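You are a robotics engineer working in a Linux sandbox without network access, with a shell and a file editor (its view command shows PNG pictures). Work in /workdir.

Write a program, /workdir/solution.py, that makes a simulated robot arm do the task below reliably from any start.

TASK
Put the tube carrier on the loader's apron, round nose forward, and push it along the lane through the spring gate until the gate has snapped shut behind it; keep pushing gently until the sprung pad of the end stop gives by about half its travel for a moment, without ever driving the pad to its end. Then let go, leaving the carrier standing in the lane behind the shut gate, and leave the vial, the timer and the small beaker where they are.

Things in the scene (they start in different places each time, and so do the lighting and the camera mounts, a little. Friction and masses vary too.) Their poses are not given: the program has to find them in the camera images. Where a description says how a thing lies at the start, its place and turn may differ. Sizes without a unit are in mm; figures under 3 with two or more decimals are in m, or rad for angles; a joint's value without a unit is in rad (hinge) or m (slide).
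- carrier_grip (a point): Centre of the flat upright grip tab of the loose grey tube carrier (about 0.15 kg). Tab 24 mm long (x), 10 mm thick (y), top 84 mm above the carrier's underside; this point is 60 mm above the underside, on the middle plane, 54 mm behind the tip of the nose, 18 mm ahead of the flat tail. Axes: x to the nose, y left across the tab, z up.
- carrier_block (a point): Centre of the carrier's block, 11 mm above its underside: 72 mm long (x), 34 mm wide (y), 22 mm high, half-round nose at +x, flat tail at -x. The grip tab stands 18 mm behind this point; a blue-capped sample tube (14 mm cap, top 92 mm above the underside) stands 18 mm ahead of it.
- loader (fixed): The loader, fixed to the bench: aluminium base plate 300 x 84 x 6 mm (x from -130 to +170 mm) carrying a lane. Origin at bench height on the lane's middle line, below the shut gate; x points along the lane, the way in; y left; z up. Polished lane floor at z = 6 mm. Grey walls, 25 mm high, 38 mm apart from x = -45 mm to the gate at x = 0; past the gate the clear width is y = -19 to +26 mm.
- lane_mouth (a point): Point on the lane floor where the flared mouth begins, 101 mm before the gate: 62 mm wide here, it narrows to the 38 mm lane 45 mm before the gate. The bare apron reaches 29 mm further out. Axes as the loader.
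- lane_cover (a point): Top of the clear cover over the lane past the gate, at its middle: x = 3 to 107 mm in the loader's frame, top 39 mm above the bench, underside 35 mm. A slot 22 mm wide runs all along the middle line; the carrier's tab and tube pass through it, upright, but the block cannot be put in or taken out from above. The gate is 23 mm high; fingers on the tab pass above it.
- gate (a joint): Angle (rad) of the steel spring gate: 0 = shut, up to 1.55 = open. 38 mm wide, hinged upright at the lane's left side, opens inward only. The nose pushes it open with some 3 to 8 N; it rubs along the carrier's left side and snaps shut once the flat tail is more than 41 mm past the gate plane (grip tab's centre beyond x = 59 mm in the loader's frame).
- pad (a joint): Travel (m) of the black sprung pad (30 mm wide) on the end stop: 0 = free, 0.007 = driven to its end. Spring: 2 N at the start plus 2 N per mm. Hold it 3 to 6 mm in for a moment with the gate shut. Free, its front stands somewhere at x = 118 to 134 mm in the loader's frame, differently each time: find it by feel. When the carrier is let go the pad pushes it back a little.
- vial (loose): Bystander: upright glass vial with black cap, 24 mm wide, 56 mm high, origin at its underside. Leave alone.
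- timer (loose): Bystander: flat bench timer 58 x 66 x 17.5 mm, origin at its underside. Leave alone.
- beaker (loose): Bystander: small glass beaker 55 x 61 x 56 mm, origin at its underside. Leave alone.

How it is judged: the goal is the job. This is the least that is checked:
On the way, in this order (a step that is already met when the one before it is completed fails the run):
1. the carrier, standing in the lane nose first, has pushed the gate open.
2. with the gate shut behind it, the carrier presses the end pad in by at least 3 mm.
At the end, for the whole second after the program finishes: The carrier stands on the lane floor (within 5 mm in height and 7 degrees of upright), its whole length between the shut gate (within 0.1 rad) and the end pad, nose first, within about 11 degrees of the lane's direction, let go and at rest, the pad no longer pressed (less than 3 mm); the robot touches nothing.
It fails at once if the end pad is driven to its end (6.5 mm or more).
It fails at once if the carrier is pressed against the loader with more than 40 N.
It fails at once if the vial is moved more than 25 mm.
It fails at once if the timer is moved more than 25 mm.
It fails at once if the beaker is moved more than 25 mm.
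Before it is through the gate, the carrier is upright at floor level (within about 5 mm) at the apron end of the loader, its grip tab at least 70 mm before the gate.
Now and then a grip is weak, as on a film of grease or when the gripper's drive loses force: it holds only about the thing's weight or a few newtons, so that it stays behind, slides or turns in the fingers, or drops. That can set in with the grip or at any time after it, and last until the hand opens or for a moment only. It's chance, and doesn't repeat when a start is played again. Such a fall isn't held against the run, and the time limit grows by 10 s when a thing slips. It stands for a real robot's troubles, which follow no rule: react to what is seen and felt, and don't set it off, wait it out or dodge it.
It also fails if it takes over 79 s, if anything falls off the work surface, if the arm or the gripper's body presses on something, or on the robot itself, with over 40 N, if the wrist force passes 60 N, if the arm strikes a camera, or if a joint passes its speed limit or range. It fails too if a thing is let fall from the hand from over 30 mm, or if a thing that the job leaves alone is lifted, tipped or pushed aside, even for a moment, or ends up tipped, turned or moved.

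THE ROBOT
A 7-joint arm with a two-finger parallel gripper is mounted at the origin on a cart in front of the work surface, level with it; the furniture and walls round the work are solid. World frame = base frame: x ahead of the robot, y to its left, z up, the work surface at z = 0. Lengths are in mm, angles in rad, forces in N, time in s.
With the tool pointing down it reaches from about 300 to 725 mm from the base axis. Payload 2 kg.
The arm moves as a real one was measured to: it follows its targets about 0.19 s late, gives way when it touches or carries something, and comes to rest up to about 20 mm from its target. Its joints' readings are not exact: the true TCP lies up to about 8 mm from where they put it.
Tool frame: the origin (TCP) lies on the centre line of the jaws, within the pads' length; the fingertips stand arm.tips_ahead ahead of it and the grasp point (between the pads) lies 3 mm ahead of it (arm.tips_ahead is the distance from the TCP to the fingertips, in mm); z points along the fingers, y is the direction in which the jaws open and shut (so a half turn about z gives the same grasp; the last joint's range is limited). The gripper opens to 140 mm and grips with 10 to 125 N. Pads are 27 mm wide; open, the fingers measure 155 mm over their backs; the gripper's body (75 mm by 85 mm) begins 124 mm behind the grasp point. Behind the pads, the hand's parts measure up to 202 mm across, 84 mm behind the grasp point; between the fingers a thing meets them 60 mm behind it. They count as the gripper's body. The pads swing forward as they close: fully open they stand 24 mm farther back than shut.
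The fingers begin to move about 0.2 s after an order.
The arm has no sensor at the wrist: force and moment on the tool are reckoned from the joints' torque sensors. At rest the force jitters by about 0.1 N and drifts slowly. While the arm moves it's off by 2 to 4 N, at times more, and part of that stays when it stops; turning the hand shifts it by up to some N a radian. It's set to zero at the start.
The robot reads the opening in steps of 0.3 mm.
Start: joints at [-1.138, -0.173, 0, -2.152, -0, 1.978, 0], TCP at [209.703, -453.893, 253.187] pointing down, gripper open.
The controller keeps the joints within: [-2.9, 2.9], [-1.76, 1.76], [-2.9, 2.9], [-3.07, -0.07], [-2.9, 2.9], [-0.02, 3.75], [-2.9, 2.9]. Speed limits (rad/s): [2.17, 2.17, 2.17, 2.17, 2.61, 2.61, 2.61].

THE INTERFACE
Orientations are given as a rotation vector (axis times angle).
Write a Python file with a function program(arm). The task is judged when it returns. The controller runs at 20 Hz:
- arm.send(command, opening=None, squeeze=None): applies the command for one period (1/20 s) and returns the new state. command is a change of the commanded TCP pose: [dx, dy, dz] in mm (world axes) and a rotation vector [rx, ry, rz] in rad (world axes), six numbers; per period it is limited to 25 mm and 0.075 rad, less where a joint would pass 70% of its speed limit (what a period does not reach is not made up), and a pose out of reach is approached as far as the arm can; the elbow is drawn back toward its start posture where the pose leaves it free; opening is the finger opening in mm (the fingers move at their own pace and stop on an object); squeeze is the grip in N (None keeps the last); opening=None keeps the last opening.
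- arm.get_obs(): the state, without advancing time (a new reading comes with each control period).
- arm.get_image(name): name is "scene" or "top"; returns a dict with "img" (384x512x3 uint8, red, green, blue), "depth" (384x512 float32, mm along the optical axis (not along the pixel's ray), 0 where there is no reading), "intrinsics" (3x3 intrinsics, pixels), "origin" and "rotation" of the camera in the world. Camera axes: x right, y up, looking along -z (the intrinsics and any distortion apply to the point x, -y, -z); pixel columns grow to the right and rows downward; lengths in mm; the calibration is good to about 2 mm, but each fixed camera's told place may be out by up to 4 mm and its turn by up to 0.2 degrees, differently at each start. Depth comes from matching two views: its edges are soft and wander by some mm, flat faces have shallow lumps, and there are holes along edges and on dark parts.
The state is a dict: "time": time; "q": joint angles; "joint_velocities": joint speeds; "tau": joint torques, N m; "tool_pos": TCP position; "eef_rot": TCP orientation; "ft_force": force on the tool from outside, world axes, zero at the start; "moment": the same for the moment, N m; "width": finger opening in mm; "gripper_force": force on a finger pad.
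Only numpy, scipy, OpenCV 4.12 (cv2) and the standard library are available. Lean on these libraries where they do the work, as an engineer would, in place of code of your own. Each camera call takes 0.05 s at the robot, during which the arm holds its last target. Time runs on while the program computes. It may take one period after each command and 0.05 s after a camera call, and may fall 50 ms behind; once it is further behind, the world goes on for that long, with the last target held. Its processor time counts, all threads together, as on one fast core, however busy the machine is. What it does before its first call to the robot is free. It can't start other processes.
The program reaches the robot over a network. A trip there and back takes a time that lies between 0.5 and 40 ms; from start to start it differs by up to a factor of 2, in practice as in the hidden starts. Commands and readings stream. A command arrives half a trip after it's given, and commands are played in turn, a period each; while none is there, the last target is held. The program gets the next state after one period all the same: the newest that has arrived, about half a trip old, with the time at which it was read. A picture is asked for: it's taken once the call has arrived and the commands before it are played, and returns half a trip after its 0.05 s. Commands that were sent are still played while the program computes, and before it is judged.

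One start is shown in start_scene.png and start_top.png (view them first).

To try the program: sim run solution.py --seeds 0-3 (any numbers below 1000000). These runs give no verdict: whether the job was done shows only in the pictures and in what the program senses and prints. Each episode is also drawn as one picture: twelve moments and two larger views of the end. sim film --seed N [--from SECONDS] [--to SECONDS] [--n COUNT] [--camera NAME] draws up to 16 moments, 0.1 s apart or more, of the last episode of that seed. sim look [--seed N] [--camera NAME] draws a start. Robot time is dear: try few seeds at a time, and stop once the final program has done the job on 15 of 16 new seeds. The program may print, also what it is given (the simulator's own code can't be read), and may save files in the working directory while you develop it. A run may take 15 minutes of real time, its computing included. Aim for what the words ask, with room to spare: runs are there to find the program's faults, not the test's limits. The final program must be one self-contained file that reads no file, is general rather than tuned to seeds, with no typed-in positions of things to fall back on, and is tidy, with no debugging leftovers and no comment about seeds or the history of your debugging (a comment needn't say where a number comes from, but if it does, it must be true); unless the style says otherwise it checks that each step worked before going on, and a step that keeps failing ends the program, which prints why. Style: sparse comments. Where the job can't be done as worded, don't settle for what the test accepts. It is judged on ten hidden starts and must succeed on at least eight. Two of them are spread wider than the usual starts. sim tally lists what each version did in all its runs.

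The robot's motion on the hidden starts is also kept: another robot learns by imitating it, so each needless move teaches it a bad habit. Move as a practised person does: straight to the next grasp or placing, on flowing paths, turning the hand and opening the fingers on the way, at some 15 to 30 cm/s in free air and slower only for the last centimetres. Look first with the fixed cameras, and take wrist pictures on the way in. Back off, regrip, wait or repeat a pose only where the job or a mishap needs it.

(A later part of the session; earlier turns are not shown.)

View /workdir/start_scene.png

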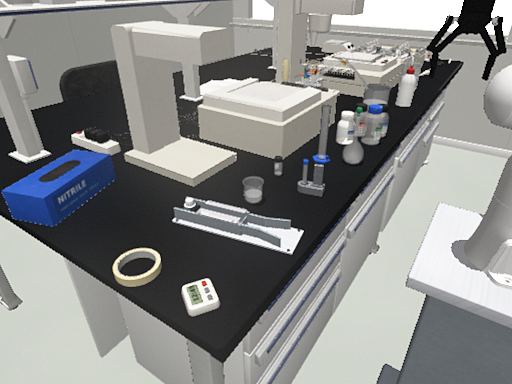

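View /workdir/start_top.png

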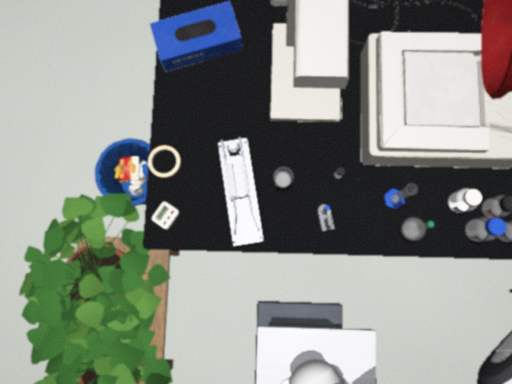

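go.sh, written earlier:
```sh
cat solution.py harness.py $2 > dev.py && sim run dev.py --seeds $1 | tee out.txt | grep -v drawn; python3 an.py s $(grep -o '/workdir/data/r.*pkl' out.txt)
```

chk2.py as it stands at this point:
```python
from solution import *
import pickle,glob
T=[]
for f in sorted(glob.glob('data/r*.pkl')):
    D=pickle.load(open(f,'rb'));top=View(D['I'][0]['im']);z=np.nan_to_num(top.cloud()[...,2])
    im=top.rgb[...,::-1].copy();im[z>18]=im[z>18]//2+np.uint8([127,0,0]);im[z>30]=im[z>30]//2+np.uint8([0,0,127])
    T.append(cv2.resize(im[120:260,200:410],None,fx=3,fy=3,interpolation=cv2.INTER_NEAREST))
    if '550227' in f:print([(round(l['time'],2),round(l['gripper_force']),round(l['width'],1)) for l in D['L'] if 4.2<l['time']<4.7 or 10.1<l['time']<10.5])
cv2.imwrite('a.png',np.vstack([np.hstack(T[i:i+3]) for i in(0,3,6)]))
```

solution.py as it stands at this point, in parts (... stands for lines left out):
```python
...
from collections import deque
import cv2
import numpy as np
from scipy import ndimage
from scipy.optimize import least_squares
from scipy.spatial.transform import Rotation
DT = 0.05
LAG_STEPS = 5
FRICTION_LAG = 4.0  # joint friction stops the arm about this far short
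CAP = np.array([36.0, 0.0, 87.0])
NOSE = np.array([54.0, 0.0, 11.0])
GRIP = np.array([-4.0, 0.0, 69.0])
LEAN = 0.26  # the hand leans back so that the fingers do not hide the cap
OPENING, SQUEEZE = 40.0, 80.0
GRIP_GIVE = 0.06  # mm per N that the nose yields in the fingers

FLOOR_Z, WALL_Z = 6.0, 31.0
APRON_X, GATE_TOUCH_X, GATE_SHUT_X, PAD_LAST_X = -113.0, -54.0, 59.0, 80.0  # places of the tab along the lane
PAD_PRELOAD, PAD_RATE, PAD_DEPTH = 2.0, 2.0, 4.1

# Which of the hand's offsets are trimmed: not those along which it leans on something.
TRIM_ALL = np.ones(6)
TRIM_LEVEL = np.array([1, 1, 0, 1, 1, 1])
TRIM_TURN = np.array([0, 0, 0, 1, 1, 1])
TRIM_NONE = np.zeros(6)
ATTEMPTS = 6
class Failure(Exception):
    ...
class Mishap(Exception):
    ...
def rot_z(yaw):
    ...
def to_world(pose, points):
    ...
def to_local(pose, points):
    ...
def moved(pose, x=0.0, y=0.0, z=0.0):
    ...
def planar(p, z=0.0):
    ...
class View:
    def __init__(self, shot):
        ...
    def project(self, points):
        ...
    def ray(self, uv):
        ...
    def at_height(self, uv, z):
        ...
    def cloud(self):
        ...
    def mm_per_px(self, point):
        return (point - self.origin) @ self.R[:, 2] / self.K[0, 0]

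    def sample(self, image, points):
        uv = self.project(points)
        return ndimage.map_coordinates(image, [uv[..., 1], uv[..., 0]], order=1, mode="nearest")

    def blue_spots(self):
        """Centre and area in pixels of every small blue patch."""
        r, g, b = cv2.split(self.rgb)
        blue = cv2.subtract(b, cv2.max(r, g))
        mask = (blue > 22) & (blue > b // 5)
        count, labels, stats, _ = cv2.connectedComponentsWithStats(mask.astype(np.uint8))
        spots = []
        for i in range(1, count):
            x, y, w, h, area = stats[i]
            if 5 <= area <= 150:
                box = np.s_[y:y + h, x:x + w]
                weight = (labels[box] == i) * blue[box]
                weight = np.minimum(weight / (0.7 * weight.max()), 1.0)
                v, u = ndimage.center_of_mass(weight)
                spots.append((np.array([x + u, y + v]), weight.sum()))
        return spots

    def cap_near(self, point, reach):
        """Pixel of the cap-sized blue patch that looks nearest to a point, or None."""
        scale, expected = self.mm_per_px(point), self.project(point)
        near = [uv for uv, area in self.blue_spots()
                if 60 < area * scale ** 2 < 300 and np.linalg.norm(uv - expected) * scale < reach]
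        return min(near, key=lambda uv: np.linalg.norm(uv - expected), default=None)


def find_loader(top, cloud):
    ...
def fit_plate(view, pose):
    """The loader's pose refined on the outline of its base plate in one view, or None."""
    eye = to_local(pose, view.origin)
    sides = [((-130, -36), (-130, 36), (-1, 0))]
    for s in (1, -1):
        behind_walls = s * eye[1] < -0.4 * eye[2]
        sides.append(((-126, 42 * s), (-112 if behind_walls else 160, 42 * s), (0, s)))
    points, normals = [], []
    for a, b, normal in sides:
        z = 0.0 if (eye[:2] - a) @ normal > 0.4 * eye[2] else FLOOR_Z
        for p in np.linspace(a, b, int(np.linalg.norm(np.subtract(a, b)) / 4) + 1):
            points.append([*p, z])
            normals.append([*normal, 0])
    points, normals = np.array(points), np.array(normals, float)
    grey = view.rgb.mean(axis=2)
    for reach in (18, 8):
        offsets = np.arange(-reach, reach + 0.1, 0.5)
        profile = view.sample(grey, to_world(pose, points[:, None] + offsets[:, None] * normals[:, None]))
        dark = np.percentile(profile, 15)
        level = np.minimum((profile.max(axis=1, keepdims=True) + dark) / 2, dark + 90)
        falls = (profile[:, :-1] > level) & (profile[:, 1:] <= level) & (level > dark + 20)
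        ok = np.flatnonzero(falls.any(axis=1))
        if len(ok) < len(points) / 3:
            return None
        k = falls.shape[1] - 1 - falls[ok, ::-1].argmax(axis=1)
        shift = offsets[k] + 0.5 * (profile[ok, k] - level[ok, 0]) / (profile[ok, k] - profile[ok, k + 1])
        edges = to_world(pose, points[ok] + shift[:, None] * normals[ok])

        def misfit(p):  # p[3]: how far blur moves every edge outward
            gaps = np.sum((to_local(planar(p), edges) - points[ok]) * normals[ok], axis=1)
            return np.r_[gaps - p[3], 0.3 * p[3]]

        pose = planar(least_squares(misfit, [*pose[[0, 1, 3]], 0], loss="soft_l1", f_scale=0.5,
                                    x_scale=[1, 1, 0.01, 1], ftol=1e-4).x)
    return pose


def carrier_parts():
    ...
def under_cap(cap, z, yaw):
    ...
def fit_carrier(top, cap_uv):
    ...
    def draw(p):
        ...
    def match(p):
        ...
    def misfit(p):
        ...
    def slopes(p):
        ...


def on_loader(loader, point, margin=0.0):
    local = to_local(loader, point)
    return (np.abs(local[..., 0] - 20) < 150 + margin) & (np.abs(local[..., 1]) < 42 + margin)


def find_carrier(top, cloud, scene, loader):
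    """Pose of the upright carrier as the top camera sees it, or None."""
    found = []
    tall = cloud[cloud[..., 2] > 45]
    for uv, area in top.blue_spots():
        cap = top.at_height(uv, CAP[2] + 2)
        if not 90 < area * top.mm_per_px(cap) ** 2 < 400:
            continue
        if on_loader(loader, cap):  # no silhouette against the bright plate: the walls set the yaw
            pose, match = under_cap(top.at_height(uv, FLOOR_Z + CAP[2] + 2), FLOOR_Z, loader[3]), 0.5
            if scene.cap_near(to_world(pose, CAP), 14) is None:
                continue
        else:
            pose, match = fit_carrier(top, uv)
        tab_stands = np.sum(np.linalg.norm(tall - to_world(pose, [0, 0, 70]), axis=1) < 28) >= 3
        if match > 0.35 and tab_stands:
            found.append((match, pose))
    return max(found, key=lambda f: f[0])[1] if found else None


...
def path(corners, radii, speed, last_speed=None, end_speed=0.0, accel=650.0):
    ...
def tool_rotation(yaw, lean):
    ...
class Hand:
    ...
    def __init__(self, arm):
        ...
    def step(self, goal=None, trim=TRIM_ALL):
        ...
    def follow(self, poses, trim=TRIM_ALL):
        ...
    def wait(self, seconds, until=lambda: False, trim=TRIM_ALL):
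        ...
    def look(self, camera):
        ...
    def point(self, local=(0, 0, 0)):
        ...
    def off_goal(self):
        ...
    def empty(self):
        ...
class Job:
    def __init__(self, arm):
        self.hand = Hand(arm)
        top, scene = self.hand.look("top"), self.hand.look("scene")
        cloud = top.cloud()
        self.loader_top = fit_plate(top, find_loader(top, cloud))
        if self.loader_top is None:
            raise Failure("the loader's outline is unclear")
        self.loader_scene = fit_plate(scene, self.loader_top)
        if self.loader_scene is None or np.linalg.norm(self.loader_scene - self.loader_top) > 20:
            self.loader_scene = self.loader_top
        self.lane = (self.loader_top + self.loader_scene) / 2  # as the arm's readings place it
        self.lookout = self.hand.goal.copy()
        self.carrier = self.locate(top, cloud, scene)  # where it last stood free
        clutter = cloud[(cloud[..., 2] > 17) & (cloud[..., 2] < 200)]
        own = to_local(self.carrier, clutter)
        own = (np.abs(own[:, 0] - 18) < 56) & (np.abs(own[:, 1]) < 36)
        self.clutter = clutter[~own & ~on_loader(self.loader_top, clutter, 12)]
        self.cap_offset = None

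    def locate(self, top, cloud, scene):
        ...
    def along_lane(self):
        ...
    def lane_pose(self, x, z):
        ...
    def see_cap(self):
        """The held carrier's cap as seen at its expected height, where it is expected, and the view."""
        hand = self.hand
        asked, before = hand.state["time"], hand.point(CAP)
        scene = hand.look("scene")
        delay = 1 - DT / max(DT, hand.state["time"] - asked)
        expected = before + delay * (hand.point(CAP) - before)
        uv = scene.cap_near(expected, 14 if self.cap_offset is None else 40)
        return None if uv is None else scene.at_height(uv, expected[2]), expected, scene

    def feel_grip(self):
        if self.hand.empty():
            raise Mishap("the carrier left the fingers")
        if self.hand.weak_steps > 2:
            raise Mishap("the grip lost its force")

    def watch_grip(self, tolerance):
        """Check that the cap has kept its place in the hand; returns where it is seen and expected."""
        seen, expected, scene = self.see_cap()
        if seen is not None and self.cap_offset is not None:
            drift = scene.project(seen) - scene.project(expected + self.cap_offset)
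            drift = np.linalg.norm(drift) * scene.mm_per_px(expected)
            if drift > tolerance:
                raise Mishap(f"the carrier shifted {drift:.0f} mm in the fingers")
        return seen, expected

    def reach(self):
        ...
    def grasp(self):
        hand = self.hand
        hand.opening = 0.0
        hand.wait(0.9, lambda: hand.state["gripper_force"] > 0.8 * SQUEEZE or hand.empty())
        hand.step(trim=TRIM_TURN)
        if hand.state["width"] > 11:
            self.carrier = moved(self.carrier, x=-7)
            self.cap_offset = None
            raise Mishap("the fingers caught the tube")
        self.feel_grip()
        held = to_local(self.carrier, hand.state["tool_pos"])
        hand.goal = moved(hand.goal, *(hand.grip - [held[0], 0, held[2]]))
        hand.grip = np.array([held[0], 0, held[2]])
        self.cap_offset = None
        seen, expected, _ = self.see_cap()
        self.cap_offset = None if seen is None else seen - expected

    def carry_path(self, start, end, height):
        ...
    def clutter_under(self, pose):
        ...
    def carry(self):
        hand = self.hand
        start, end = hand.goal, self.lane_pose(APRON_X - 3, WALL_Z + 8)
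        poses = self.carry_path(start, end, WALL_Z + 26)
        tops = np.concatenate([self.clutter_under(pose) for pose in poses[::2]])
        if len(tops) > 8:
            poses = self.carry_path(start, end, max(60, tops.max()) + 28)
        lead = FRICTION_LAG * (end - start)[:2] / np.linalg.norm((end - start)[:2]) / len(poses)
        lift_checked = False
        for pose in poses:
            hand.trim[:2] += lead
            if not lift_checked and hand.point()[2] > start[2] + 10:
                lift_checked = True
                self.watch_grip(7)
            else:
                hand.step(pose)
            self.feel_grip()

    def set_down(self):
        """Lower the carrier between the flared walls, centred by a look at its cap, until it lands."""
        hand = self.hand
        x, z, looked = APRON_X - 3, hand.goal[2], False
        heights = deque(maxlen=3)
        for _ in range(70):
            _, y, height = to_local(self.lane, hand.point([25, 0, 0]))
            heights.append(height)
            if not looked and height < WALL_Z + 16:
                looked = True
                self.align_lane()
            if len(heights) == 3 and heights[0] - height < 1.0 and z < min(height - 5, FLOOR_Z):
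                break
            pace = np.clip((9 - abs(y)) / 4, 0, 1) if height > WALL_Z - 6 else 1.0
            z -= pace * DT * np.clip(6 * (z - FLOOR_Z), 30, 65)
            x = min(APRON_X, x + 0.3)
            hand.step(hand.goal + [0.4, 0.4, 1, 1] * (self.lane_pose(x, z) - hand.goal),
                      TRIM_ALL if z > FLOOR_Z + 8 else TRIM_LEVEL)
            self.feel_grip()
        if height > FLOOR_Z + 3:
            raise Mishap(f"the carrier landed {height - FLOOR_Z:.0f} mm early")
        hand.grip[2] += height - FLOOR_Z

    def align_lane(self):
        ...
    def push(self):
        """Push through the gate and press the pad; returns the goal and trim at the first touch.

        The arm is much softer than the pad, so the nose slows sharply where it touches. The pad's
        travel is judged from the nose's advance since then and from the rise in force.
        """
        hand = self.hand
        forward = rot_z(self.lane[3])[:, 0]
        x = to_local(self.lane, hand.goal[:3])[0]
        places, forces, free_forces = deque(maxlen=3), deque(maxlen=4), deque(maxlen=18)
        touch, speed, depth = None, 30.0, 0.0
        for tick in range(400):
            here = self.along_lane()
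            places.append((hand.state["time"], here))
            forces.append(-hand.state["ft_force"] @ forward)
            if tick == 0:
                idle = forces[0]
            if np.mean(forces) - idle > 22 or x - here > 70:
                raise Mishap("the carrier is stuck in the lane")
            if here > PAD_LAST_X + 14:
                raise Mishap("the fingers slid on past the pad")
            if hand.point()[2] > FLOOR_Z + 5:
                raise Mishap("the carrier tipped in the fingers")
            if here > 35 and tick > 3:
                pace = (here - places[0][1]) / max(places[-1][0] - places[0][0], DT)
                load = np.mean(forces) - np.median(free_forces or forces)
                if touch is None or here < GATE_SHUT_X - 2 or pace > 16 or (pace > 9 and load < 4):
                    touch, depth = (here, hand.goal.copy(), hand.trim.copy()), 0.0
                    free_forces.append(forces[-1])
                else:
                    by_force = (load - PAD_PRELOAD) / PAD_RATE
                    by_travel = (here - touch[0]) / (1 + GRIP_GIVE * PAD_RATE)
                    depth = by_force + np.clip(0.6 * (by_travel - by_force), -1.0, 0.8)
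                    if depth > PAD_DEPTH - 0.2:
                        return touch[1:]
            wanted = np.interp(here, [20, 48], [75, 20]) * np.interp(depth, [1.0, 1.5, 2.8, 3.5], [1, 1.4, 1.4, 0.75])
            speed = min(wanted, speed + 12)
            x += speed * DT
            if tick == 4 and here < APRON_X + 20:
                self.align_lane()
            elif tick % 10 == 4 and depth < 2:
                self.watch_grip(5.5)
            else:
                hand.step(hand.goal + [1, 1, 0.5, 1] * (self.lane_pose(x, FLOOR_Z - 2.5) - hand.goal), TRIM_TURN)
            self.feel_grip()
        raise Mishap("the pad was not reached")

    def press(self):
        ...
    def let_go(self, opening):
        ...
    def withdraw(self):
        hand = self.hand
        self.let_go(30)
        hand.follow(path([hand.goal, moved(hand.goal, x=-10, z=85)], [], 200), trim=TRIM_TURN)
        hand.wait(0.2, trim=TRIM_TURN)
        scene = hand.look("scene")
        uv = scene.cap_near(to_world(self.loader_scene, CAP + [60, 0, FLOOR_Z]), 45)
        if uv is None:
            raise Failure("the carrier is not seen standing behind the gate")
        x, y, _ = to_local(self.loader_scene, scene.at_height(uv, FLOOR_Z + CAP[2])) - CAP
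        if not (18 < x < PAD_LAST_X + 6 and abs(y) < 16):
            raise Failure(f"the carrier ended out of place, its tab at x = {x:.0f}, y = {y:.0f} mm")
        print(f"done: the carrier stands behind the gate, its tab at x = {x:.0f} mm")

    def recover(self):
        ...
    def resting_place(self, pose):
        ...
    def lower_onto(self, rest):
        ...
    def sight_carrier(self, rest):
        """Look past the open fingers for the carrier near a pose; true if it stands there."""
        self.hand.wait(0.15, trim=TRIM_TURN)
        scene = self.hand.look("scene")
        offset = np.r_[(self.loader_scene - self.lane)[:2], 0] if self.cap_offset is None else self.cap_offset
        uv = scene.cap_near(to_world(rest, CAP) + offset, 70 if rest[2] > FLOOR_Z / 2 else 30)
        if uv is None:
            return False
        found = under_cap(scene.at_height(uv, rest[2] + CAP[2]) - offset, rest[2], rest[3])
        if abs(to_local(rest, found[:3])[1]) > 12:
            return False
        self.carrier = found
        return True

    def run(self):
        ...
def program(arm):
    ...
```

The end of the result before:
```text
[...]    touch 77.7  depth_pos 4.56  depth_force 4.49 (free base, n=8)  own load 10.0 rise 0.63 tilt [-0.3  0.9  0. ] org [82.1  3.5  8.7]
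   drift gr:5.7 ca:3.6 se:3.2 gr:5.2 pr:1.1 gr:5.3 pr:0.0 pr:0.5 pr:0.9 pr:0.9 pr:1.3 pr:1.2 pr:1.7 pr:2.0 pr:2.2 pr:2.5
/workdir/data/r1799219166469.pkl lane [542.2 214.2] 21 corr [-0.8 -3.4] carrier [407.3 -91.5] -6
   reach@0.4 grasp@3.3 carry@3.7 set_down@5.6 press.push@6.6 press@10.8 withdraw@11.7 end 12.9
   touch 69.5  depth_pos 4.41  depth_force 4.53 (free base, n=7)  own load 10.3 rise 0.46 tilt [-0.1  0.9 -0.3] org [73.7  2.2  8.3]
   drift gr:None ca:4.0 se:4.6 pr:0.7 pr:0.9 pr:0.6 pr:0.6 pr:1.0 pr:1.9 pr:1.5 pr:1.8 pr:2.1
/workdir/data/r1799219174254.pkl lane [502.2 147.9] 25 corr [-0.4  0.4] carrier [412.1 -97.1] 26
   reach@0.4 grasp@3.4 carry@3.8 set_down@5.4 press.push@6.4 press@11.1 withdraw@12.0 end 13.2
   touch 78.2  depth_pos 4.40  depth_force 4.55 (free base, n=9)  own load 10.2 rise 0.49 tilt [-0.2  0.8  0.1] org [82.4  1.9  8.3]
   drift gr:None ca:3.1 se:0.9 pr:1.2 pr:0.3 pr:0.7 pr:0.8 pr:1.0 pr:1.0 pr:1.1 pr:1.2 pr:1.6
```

```bash
cd /workdir; python3 - <<'E'
import pickle,re,numpy as np
for f in re.findall(r'/workdir/data/r.*pkl',open('out.txt').read()):
    D=pickle.load(open(f,'rb'))
    print(f[-10:],[(l['ph'][0],round(l['time'],2),round(l['org'][2]),round(l['gripper_force']),round(l['width'],1)) for l in D['L'] if l['ph'][0] in('carry','set_down','push','press') and l['gripper_force']<72][:14])
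E
python3 an.py l data/r1799219057073.pkl > o.txt; sed -n '42,90p' o.txt; grep peaks out.txt; grep 'seed 102 drawn' out.txt;  cp $(grep 'seed 102 drawn' out.txt | awk '{print $NF}') b.png
```

View /workdir/a.png

```text
077254.pkl []
050189.pkl [('carry', 4.5, 0, 52, 8.3), ('carry', 4.55, 0, 44, 8.6), ('carry', 4.6, 0, 43, 8.6), ('carry', 4.65, 2, 42, 8.6)]
057073.pkl [('carry', 4.94, 55, 22, 9.2), ('carry', 4.99, 55, 17, 9.5)]
043046.pkl []
097565.pkl []
124459.pkl []
113636.pkl []
129418.pkl [('carry', 4.33, 38, 72, 7.7), ('carry', 4.38, 44, 71, 7.7), ('carry', 4.42, 48, 71, 7.7), ('carry', 4.47, 52, 71, 7.7), ('carry', 4.53, 55, 71, 7.7), ('carry', 4.58, 56, 71, 7.7), ('carry', 4.62, 57, 71, 7.7), ('carry', 4.67, 57, 71, 7.7), ('carry', 4.72, 56, 71, 7.7), ('carry', 4.78, 56, 71, 7.7), ('carry', 4.83, 55, 71, 7.7), ('carry', 4.88, 55, 71, 7.7), ('carry', 4.92, 55, 71, 7.7), ('carry', 4.97, 55, 71, 7.7)]
144614.pkl []
173208.pkl [('carry', 4.37, 0, 49, 8.3), ('carry', 4.42, 0, 44, 8.6), ('carry', 4.47, 1, 43, 8.6), ('carry', 4.52, 2, 43, 8.6), ('push', 8.59, 5, 13, 9.5), ('push', 8.64, 5, 12, 9.8), ('push', 8.69, 5, 12, 9.8)]
166469.pkl []
174254.pkl []
carry      4.38 [ -95.4 -231.8   13.9] -97.7 [-3.5  8.9 38.4] [3.1 0.3 2.1] [ 1.8 -1.3 -2.4] [ -0.2  -0.3 -16.8] 7.7 79
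carry      4.54 [ -93.6 -228.4   36.5] -95.9 [-6.5 24.4 20.5] [2.6 0.7 4.2] [ 1.2 -0.9 -0.9] [ -0.3  -0.6 -16.5] 7.7 79
carry      4.64 [ -92.7 -221.5   47.7] -94.9 [-8.7 38.1  9.3] [2.  1.1 5.5] [ 1.2 -2.3 -1.4] [ -0.4  -0.7 -15.9] 7.7 79
carry      4.74 [ -92.5 -208.1   54.3] -94.4 [-10.6  49.7   2.7] [1.6 1.4 5.8] [ 1.9 -1.2 -0.6] [ -0.4  -0.6 -14.8] 7.7 79
carry      4.84 [ -93.5 -187.7   56.1] -95.0 [-11.3  54.4   0.9] [1.2 1.8 5.9] [ 1.4 -1.3 -2.1] [ -0.5  -0.5 -13.3] 7.7 79
carry      4.94 [ -95.3 -162.3   55.4] -96.4 [-11.1  54.1   1.6] [0.8 2.2 6. ] [ 1.1 -1.  -0.9] [ -0.6  -0.2 -11.4] 9.2 22
carry      5.04 [ -97.8 -135.2   54.5] -98.5 [-10.3  52.1   2.5] [0.4 2.6 6. ] [-0.2  0.2 -2.8] [-0.7  0.  -9.5] 6.8 81
carry      5.14 [-100.7 -108.3   53.9] -101.2 [-9.  50.3  3.1] [0.1 2.9 6.2] [ 1.3 -0.2 -1.8] [-0.7  0.1 -7.6] 6.8 81
carry      5.24 [-103.2  -82.4   54.2] -103.5 [-8.1 48.9  2.8] [-0.2  3.   6.3] [ 2.4  0.  -3.1] [-0.7  0.1 -5.8] 6.8 81
carry      5.34 [-105.6  -57.3   55. ] -105.8 [-6.9 42.9  1.5] [-0.5  3.2  6.5] [ 1.6 -0.  -1.3] [-0.8  0.1 -4. ] 6.8 81
carry      5.44 [-108.   -34.    55.7] -108.0 [-5.4 31.9 -2.8] [-0.8  3.3  6.6] [ 0.7  0.4 -1.1] [-0.8  0.  -2.3] 6.8 81
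carry      5.54 [-110.6  -15.    55.6] -110.6 [-3.2 17.9 -8.9] [-1.2  3.5  6.8] [ 0.5  0.9 -0.5] [-0.8 -0.  -1. ] 6.8 81
carry      5.64 [-114.7   -2.7   53. ] -114.7 [  0.9   5.9 -14. ] [-1.5  3.6  6.9] [ 0.8 -0.4 -0.6] [-0.7  0.2 -0.2] 6.8 81
set_down   5.74 [-120.     2.    48.7] -119.9 [  6.6   1.1 -15.4] [-1.1  3.6  6.8] [1.2 0.6 0.2] [-0.7  0.7  0.1] 6.8 81
recover    5.90 [-123.2    1.6   41.2] -123.1 [10.6  1.5  2.5] [0.8 3.6 5.9] [-0.4 -0.5 -0.6] [-0.7  0.7  0.1] 6.8 81
recover    6.00 [-124.1    1.3   37.2] -124.0 [13.4  1.8  6.4] [3.2 3.8 4.5] [-1.5  0.  -3.4] [-0.6  0.9 -0. ] 6.8 81
recover    6.10 [-122.4    0.6   38.5] -122.3 [11.7  2.5  5.2] [5.5 4.2 2.8] [-0.4  0.2 -3. ] [-0.4  0.7 -0.2] 6.8 81
recover    6.20 [-119.4    0.7   40.8] -119.4 [8.7 2.4 2.8] [8.2 4.8 4.1] [ 1.2 -0.3 -3.1] [-0.3  0.4 -0.4] 6.8 81
recover    6.30 [-116.9    1.4   42.5] -116.9 [ 6.2  1.8 -1.8] [10.5  5.4  4.1] [ 0.8  0.6 -1.9] [-0.1  0.1 -0.4] 6.8 81
recover    6.40 [-114.5    2.5   43.2] -114.5 [ 3.7  0.6 -7.5] [12.   5.8  4.1] [ 0.9 -0.2 -2. ] [ 0.1 -0.1 -0.3] 6.8 81
recover    6.50 [-112.3    3.9   41.6] -112.4 [  1.5  -0.8 -10.8] [12.9  5.9  4.1] [ 1.2 -0.5 -1.1] [ 0.2 -0.3 -0.3] 6.8 81
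recover    6.60 [-111.     5.2   37.7] -111.1 [  0.3  -2.1 -11.9] [13.3  5.7  4.1] [-0.5 -1.3 -1.3] [ 0.4 -0.4 -0.2] 6.8 81
recover    6.70 [-110.5    5.9   32.5] -110.5 [ -0.3  -2.7 -11.7] [13.4  5.3  4.1] [ 0.6 -0.3 -2. ] [ 0.5 -0.3 -0.1] 6.8 81
recover    6.80 [-110.3    5.7   27. ] -110.3 [ -0.5  -2.5 -11.1] [13.4  4.7  4.1] [ 0.8 -0.1 -2.7] [ 0.5 -0.1  0. ] 6.8 81
recover    6.90 [-110.     5.    21.8] -110.0 [ -0.8  -1.9 -10.8] [13.3  4.3  4.1] [-6.   0.1  8. ] [ 0.4 -0.   0.1] 6.8 83
recover    7.00 [-105.7    4.2   21.4] -105.8 [ -5.1  -1.1 -15.4] [12.8  4.   4.1] [-1.6 -0.2  4.3] [ 0.2 -0.6  0.1] 6.8 82
recover    7.10 [-102.8    3.7   21. ] -103.0 [ -7.9  -0.6 -18. ] [11.5  3.8  4.1] [-1.8  0.7  7.1] [ 0.1 -1.   0.1] 6.8 82
recover    7.20 [-100.7    3.4   20.7] -101.0 [-10.1  -0.3   0.3] [11.5  3.8  4.1] [-1.9  1.1  8.4] [-0.  -1.2  0.1] 6.8 83
recover    7.30 [-100.2    3.5   21.4] -100.4 [-10.6  -0.4  -0.3] [11.5  3.8  4.1] [1.9 1.  0.2] [ 0.  -1.2  0. ] 6.8 82
recover    7.40 [-100.7    3.6   21.5] -101.0 [-10.   -0.4  -0.4] [11.5  3.8  4.1] [1.6 1.2 0.4] [ 0.1 -1.1  0. ] 6.8 82
recover    7.50 [-101.4    3.6   21.7] -101.6 [-9.4 -0.4 -0.6] [11.5  3.8  4.1] [2.2 0.6 0.6] [ 0.1 -0.8  0. ] 6.8 82
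recover    7.60 [-102.1    3.6   22. ] -102.2 [-8.7 -0.5 -0.9] [11.5  3.8  4.1] [ 1.8 -0.3  1.5] [ 0.1 -0.5  0. ] 25.2 0
recover    7.70 [-101.8    3.7   22.9] -101.9 [-8.9 -0.6 -1.9] [11.5  3.8  4.1] [ 1.4 -0.   0.6] [ 0.1 -0.4  0. ] 26.0 0
reach      7.87 [-100.     3.8   24.1] -100.1 [-10.8  -0.9  -4. ] [10.2  3.7  3.7] [ 1.2 -0.5  1.4] [ 0.  -0.1  0. ] 26.0 0
reach      7.97 [-100.3    3.8   24.2] -100.3 [-11.3  -2.6  -8.9] [7.6 3.5 2.9] [ 1.3 -0.1  0.8] [ 0.1 -0.1 -0. ] 26.0 0
reach      8.07 [-101.1    3.5   23.5] -101.1 [-11.4  -4.5 -14.8] [5.4 3.4 2.1] [2.7 0.1 0.5] [ 0.1  0.  -0. ] 34.0 0
reach      8.17 [-105.4    2.    19.6] -105.3 [ -7.6  -4.  -13.6] [3.2 3.3 1.3] [1.6 0.6 0.8] [ 0.1  0.5 -0.1] 40.0 0
reach      8.27 [-111.7    0.    13.8] -111.5 [-1.3 -2.  -7.8] [ 1.6  3.  -0. ] [-0.2 -0.4  0.2] [ 0.1  1.2 -0.2] 40.0 0
reach      8.37 [-115.6   -1.3    9.3] -115.4 [ 2.7 -0.6 -3.3] [ 1.2  2.8 -1.5] [ 2.6 -1.3  0.8] [ 0.1  1.5 -0.3] 40.0 0
grasp      8.47 [-117.    -1.9    6.8] -116.8 [ 4.1 -0.1 -0.8] [ 1.6  2.7 -2.3] [ 1.5 -1.3  0. ] [ 0.1  1.4 -0.3] 40.0 0
grasp      8.57 [-116.9   -2.     5.5] -116.7 [3.9 0.  0.5] [ 2.4  2.7 -2.4] [ 1.1 -1.4 -0.1] [ 0.   1.  -0.2] 40.0 0
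grasp      8.67 [-116.1   -1.9    4.9] -116.0 [ 3.2 -0.   1.1] [ 3.2  2.7 -2.2] [ 0.1 -0.8  1.2] [ 0.   0.6 -0.1] 19.8 0
grasp      8.77 [-115.2   -1.6    4.8] -115.2 [ 2.3 -0.3  1.2] [ 3.9  2.6 -1.9] [-0.2 -0.5  2. ] [-0.   0.3 -0. ] 7.4 78
press.push 8.93 [-112.8   -1.7    6. ] -112.8 [ 3.7  4.9 -0.6] [ 3.9  2.6 -1.9] [-0.7  0.2  2.6] [-0.   0.1  0. ] 7.4 78 0.0
press.push 9.03 [-112.4   -1.6    6. ] -112.4 [ 9.3  4.7 -2. ] [ 3.9  2.6 -1.9] [-1.1 -0.2  2.6] [-0.1 -0.   0.1] 7.4 78 0.0
press.push 9.19 [-109.2   -0.6    6.1] -109.3 [15.1  0.6 -2.4] [ 3.9  2.6 -1.9] [-0.4 -0.4  3.3] [-0.2 -0.4  0.2] 7.4 78 0.0
press.push 9.29 [-106.2   -0.     6.1] -106.3 [19.6  0.  -2.6] [ 3.9  2.6 -1.9] [-0.1 -1.2  2.8] [-0.2 -0.5  0.3] 7.4 78 0.0
press.push 9.39 [-101.3    0.4    6.1] -101.4 [22.2 -0.4 -2.6] [ 3.9  2.6 -1.9] [-1.2 -0.7  0.5] [-0.2 -0.5  0.3] 7.4 78 0.0
press.push 9.49 [-94.2   0.5   6.2] -94.3 [22.6 -0.5 -2.7] [ 3.9  2.6 -1.9] [-1.7 -1.   0.8] [-0.1 -0.6  0.3] 7.4 78 0.0
  peaks (forces smoothed over 0.04 s; joint_speed as a share of its limit): {'wrist_N': 14.42, 'joint_speed': 0.29}
  peaks (forces smoothed over 0.04 s; joint_speed as a share of its limit): {'wrist_N': 16.63, 'joint_speed': 0.28}
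  peaks (forces smoothed over 0.04 s; joint_speed as a share of its limit): {'wrist_N': 16.77, 'joint_speed': 0.27}
  peaks (forces smoothed over 0.04 s; joint_speed as a share of its limit): {'wrist_N': 13.11, 'joint_speed': 0.29}
  peaks (forces smoothed over 0.04 s; joint_speed as a share of its limit): {'wrist_N': 15.58, 'joint_speed': 0.26}
  peaks (forces smoothed over 0.04 s; joint_speed as a share of its limit): {'wrist_N': 16.25, 'joint_speed': 0.32}
  peaks (forces smoothed over 0.04 s; joint_speed as a share of its limit): {'wrist_N': 14.21, 'joint_speed': 0.33}
  peaks (forces smoothed over 0.04 s; joint_speed as a share of its limit): {'wrist_N': 15.02, 'joint_speed': 0.31}
  peaks (forces smoothed over 0.04 s; joint_speed as a share of its limit): {'wrist_N': 17.87, 'joint_speed': 0.28}
  peaks (forces smoothed over 0.04 s; joint_speed as a share of its limit): {'wrist_N': 13.36, 'joint_speed': 0.29}
  peaks (forces smoothed over 0.04 s; joint_speed as a share of its limit): {'wrist_N': 14.0, 'joint_speed': 0.34}
  peaks (forces smoothed over 0.04 s; joint_speed as a share of its limit): {'wrist_N': 15.17, 'joint_speed': 0.29}
seed 102 drawn, picture: /workdir/pics/film_33_102.png
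```

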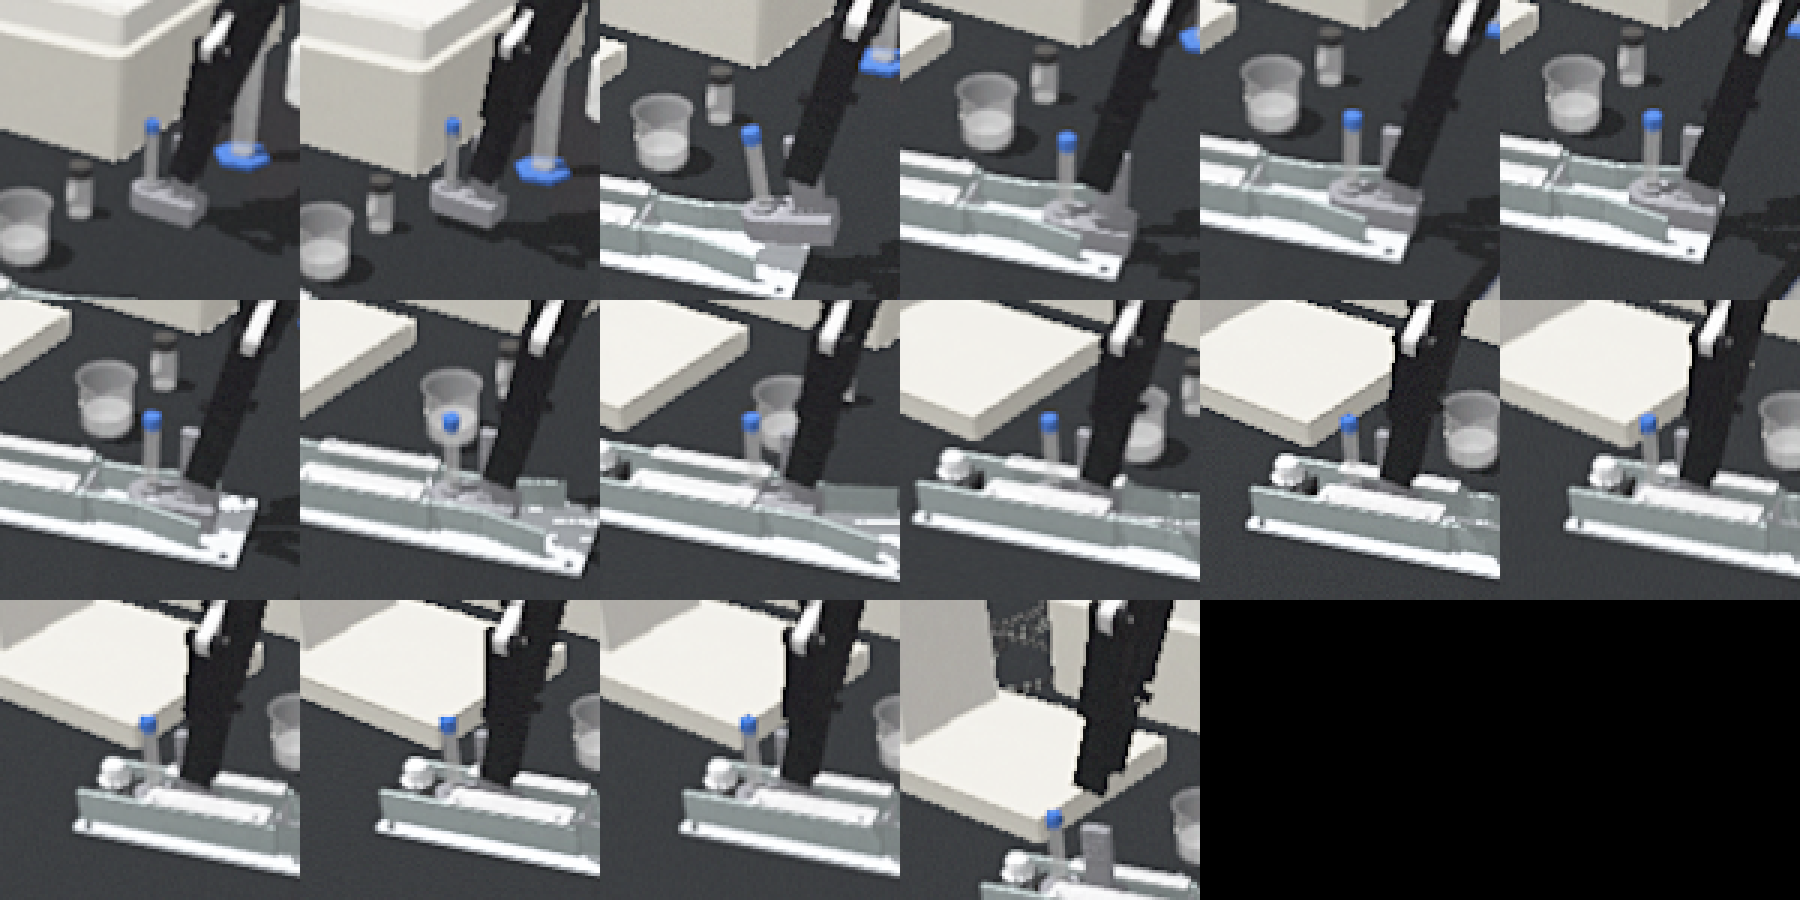

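```bash
cd /workdir; python3 - <<'E'
s=open('solution.py').read()
def R(a,b):
    global s
    assert s.count(a)==1,a
    s=s.replace(a,b)
def between(a,b,new):
    global s
    i=s.index(a);j=s.index(b,i);s=s[:i]+new+s[j:]
between("    def blue_spots","        count, labels",'''    def blue(self):
        r, g, b = cv2.split(self.rgb)
        blue = cv2.subtract(b, cv2.max(r, g))
        return blue * ((blue > 22) & (blue > b // 5))

    def blue_spots(self, backdrop=None):
        """Centre and area in pixels of every small blue patch that is clear of the backdrop mask."""
        blue = self.blue()
''')
R("connectedComponentsWithStats(mask.astype(np.uint8))","connectedComponentsWithStats(blue)")
R('''            if 5 <= area <= 150:
                box = np.s_[y:y + h, x:x + w]
''','''            box = np.s_[y:y + h, x:x + w]
            if 5 <= area <= 150 and (backdrop is None or not backdrop[box].any()):
''')
R("def cap_near(self, point, reach):","def cap_near(self, point, reach, backdrop=None):")
R("for uv, area in self.blue_spots()\n","for uv, area in self.blue_spots(backdrop)\n")
R('''        self.cap_offset = None

    def locate''','''        self.backdrop = blue_backdrop(scene, to_world(self.carrier, CAP))
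        self.cap_offset = None  # from where the held cap is expected to where it is seen

    def locate''')
R('''def find_carrier(''','''def blue_backdrop(scene, cap):
    """Mask of the blue things, other than the cap, with which the cap could be confused."""
    blue = scene.blue()
    uv = scene.cap_near(cap, 20)
    if uv is not None:
        cv2.circle(blue, (round(uv[0]), round(uv[1])), round(14 / scene.mm_per_px(cap)), 0, -1)
    return cv2.dilate(blue, np.ones((5, 5), np.uint8)) > 0


def find_carrier(''')
R("scene.cap_near(expected, 14 if self.cap_offset is None else 40)","scene.cap_near(expected, 45, self.backdrop)")
between("        if seen is not None and self.cap_offset is not None:","            drift = np.lin",'''        if self.cap_offset is None:
            tolerance += 7
        if seen is not None:
            drift = scene.project(seen) - scene.project(expected + self.scene_offset())
''')
R('''    def feel_grip(self):''','''    def scene_offset(self):
        return (self.loader_scene - self.lane)[:3] if self.cap_offset is None else self.cap_offset

    def feel_grip(self):''')
between('''        if hand.state["width"] > 11:''',"        self.feel_grip()","")
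R('''        self.cap_offset = None
        seen, expected, _ = self.see_cap()
''','''        seen, expected, _ = self.see_cap()
''')
R("        offset = np.r_[(self.loader_scene - self.lane)[:2], 0] if self.cap_offset is None else self.cap_offset\n","        offset = self.scene_offset()\n")
R("70 if rest[2] > FLOOR_Z / 2 else 30)","70 if rest[2] > FLOOR_Z / 2 else 30, self.backdrop)")
R("PAD_LAST_X + 14","PAD_LAST_X + 18");R("PAD_LAST_X + 6","PAD_LAST_X + 10");R("2.0, 2.0, 4.1","2.0, 2.0, 4.0")
R("        heights = deque(maxlen=3)\n","        heights = deque(maxlen=3)\n")
open('solution.py','w').write(s)
E
cat > chk3.py <<'E'
from solution import *
import solution,pickle,glob
np.set_printoptions(precision=1,suppress=True,linewidth=220)
fc=solution.fit_carrier
def spy(t,uv):
    r=fc(t,uv);M.append(round(float(r[1]),2));return r
solution.fit_carrier=spy
for f in sorted(glob.glob('data/r*.pkl')):
    D=pickle.load(open(f,'rb'));L=D['L'];M=[]
    class A:
        get_obs=lambda s:L[0]
        get_image=lambda s,n:D['I'][0 if n=='top' else 1]['im']
    j=Job(A());top=View(D['I'][0]['im']);c=top.cloud();tall=c[c[...,2]>45];cap=to_world(j.carrier,CAP)
    n=np.sum(np.linalg.norm(tall - to_world(j.carrier, [0, 0, 70]), axis=1) < 28)
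    ar=[round(a*top.mm_per_px(cap)**2) for u,a in top.blue_spots() if np.linalg.norm(u-top.project(cap))<6]
    seen=''.join('+-'[View(I['im']).cap_near(I['b'],45,j.backdrop) is None] for I in D['I'] if I['ph'][0]=='see_cap')
    ps=j.carry_path(j.carrier,j.lane_pose(APRON_X-3,39),57)
    print(f[-10:],M,'tab',n,'area',ar,(j.loader_scene-j.loader_top)*[1,1,1,57.3],seen,len(np.concatenate([j.clutter_under(p) for p in ps[::2]])))
E
python3 chk3.py
```

```text
326742.pkl [0.72] tab 16 area [230] [-8.9 -2.4  0.   0. ] +++++++++++++ 0
454203.pkl [0.69] tab 35 area [230] [ 0.9  0.5  0.  -0. ] +++++++++++ 34
457574.pkl [0.73] tab 45 area [212] [ 2.6 -2.9  0.  -0. ] ++++++++++++ 0
459089.pkl [0.73] tab 38 area [252] [ 2.4 -3.2  0.   0.5] ++++++++++++ 0
471451.pkl [0.72] tab 24 area [231] [-7.7  5.2  0.  -0. ] ++++++++++++ 16
500056.pkl [0.71] tab 44 area [257] [ 2.9 -2.1  0.   0.3] ++++++++++++ 0
512973.pkl [0.7] tab 31 area [246] [-7.2 -0.4  0.  -0.1] ++++++++++++ 2
540319.pkl [0.67] tab 57 area [230] [ 4.  -1.6  0.   0. ] ++++++++++++ 0
550227.pkl [0.73] tab 23 area [234] [ 1.5 -1.4  0.  -0.1] +++++++++++++++++++ 3
818249.pkl [0.63] tab 31 area [233] [-2.1 -0.1  0.   0.1] ++ 0
859786.pkl [0.72] tab 14 area [244] [-7.1  3.8  0.   0.1] ++++++++++++++ 0
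866564.pkl [0.68] tab 28 area [228] [-2.3 -8.1  0.   0.3] ++++++++++++++++++ 0
868939.pkl [0.71] tab 46 area [235] [-5.2  1.9  0.   0. ] ++++++++++++++++++++ 0
043046.pkl [0.74] tab 30 area [255] [ -2.9 -13.7   0.   -0.1] +++++++++++++ 0
050189.pkl [0.73] tab 32 area [233] [0.3 1.2 0.  0.2] +++++++++++++ 0
057073.pkl [0.72] tab 49 area [238] [-7.9 -2.6  0.  -0. ] ++++++++++++++ 0
077254.pkl [0.71] tab 57 area [230] [ 1.2 -0.4  0.  -0.1] +++++++++++++ 0
097565.pkl [0.72] tab 49 area [241] [2.7 0.2 0.  0. ] ++++++++++++ 33
113636.pkl [0.76] tab 32 area [191] [ 5.  -0.3  0.   0. ] +++++++++++++ 0
124459.pkl [0.73] tab 38 area [237] [ -1.4 -14.7   0.    0.3] -+++++++++++ 0
129418.pkl [0.72] tab 44 area [244] [-0.2  1.5  0.   0.1] ++++++++++++ 0
144614.pkl [0.75] tab 27 area [240] [-4.7  0.1  0.  -0. ] ++++++++++++ 0
166469.pkl [0.72] tab 16 area [223] [ 4.   2.4  0.  -0.2] --++++++++++ 0
173208.pkl [0.72] tab 35 area [231] [-1.2 10.4  0.  -0.1] ++++++++++++++++ 0
174254.pkl [0.75] tab 26 area [238] [-1.7 -0.1  0.  -0. ] --++++++++++ 0
```

```bash
cd /workdir; python3 - <<'E'
s=open('solution.py').read()
def R(a,b):
    global s
    assert s.count(a)==1,a
    s=s.replace(a,b)
R("self.loader_top) > 20","self.loader_top) > 28")
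R("(self.loader_top + self.loader_scene) / 2","0.65 * self.loader_top + 0.35 * self.loader_scene")
R("in (18, 8)","in (18, 12, 8)")
R("                        return touch[1:]","""                        print(f"pad met with the tab at x = {touch[0]:.0f} mm and pressed about {depth:.1f} mm")
                        return touch[1:]""")
open('solution.py','w').write(s)
E
cat > modes.txt <<'E'
[('carry','y>-170',14,False,.15),('push','x>-90',9.9,True,9),('carry','y>-15',14,False,.15)]
E
rm -f data/lock*; sh go.sh 30-32 fault.py | grep -v -e minz; grep drawn out.txt
```

View /workdir/a.png

```text
seed 30: ran (17.52 s, 0.29 s of it while the program computed)
  peaks (forces smoothed over 0.04 s; joint_speed as a share of its limit): {'wrist_N': 13.71, 'joint_speed': 0.29}
  printed:
    FAULT ('push', 'x>-90', 9.9, True, 9)
    fault at 7.22 [-89.   4.   6.]
    7.9 s: the carrier shifted 7 mm in the fingers
    pad met with the tab at x = 78 mm and pressed about 3.8 mm
    done: the carrier stands behind the gate, its tab at x = 77 mm
    /workdir/data/r1799219407770.pkl
seed 31: ran (17.12 s, 0.34 s of it while the program computed)
  peaks (forces smoothed over 0.04 s; joint_speed as a share of its limit): {'wrist_N': 17.05, 'joint_speed': 0.55}
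  printed:
    FAULT ('carry', 'y>-15', 14, False, 0.15)
    fault at 5.51 [-119.   -8.   54.]
    5.9 s: the grip lost its force
    pad met with the tab at x = 79 mm and pressed about 4.0 mm
    done: the carrier stands behind the gate, its tab at x = 79 mm
    /workdir/data/r1799219396427.pkl
seed 32: ran (11.35 s, 0.28 s of it while the program computed)
  peaks (forces smoothed over 0.04 s; joint_speed as a share of its limit): {'wrist_N': 3.16, 'joint_speed': 0.3}
  printed:
    FAULT ('carry', 'y>-170', 14, False, 0.15)
    fault at 5.42 [-134. -162.   57.]
    5.8 s: the grip lost its force
    stopped: no upright carrier is in sight
    /workdir/data/r1799219374022.pkl
3 run
/workdir/data/r1799219407770.pkl lane [511.9 205.4] 24 corr [1.2 0.5] carrier [452.  181.1] 24
   reach@0.5 grasp@3.3 carry@3.8 set_down@5.7 press.push@6.7 recover@8.0 reach@8.9 grasp@9.4 press.push@9.8 press@14.0 withdraw@15.0 end 16.2
   touch 78.1  depth_pos 4.82  depth_force 4.20 (free base, n=9)  own load 8.7 rise 0.53 tilt [-0.2  0.9  0. ] org [82.7  1.6  8.4]
   drift gr:None ca:4.4 se:2.7 pr:0.7 pr:0.8 pr:6.9 gr:0.6 pr:0.1 pr:1.9 pr:0.9 pr:1.4 pr:0.9 pr:1.1 pr:1.3 pr:1.6 pr:1.7
/workdir/data/r1799219396427.pkl lane [507.8 189.6] 21 corr [-0.1  3.4] carrier [399.9 127.7] 21
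   reach@0.5 grasp@3.8 carry@4.2 set_down@5.7 recover@6.0 reach@7.4 grasp@8.2 press.push@8.6 press@13.6 withdraw@14.5 end 15.7
   touch 78.5  depth_pos 4.46  depth_force 5.12 (free base, n=8)  own load 10.1 rise 0.13 tilt [-0.3  0.9  0.1] org [82.8 -0.3  7.5]
   drift gr:3.2 ca:0.2 se:4.0 gr:4.8 pr:0.3 pr:0.5 pr:0.7 pr:1.3 pr:1.5 pr:2.3 pr:2.7 pr:3.2 pr:2.8 pr:3.4
/workdir/data/r1799219374022.pkl lane [502.2 290.4] 17 corr [0.8 1.1] carrier [447.5 -88.4] 14
   reach@0.4 grasp@3.4 carry@4.0 recover@5.8 end 9.9
   drift gr:None ca:1.3
seed 30 drawn, picture: /workdir/pics/film_36_30.png
seed 31 drawn, picture: /workdir/pics/film_36_31.png
seed 32 drawn, picture: /workdir/pics/film_36_32.png
```

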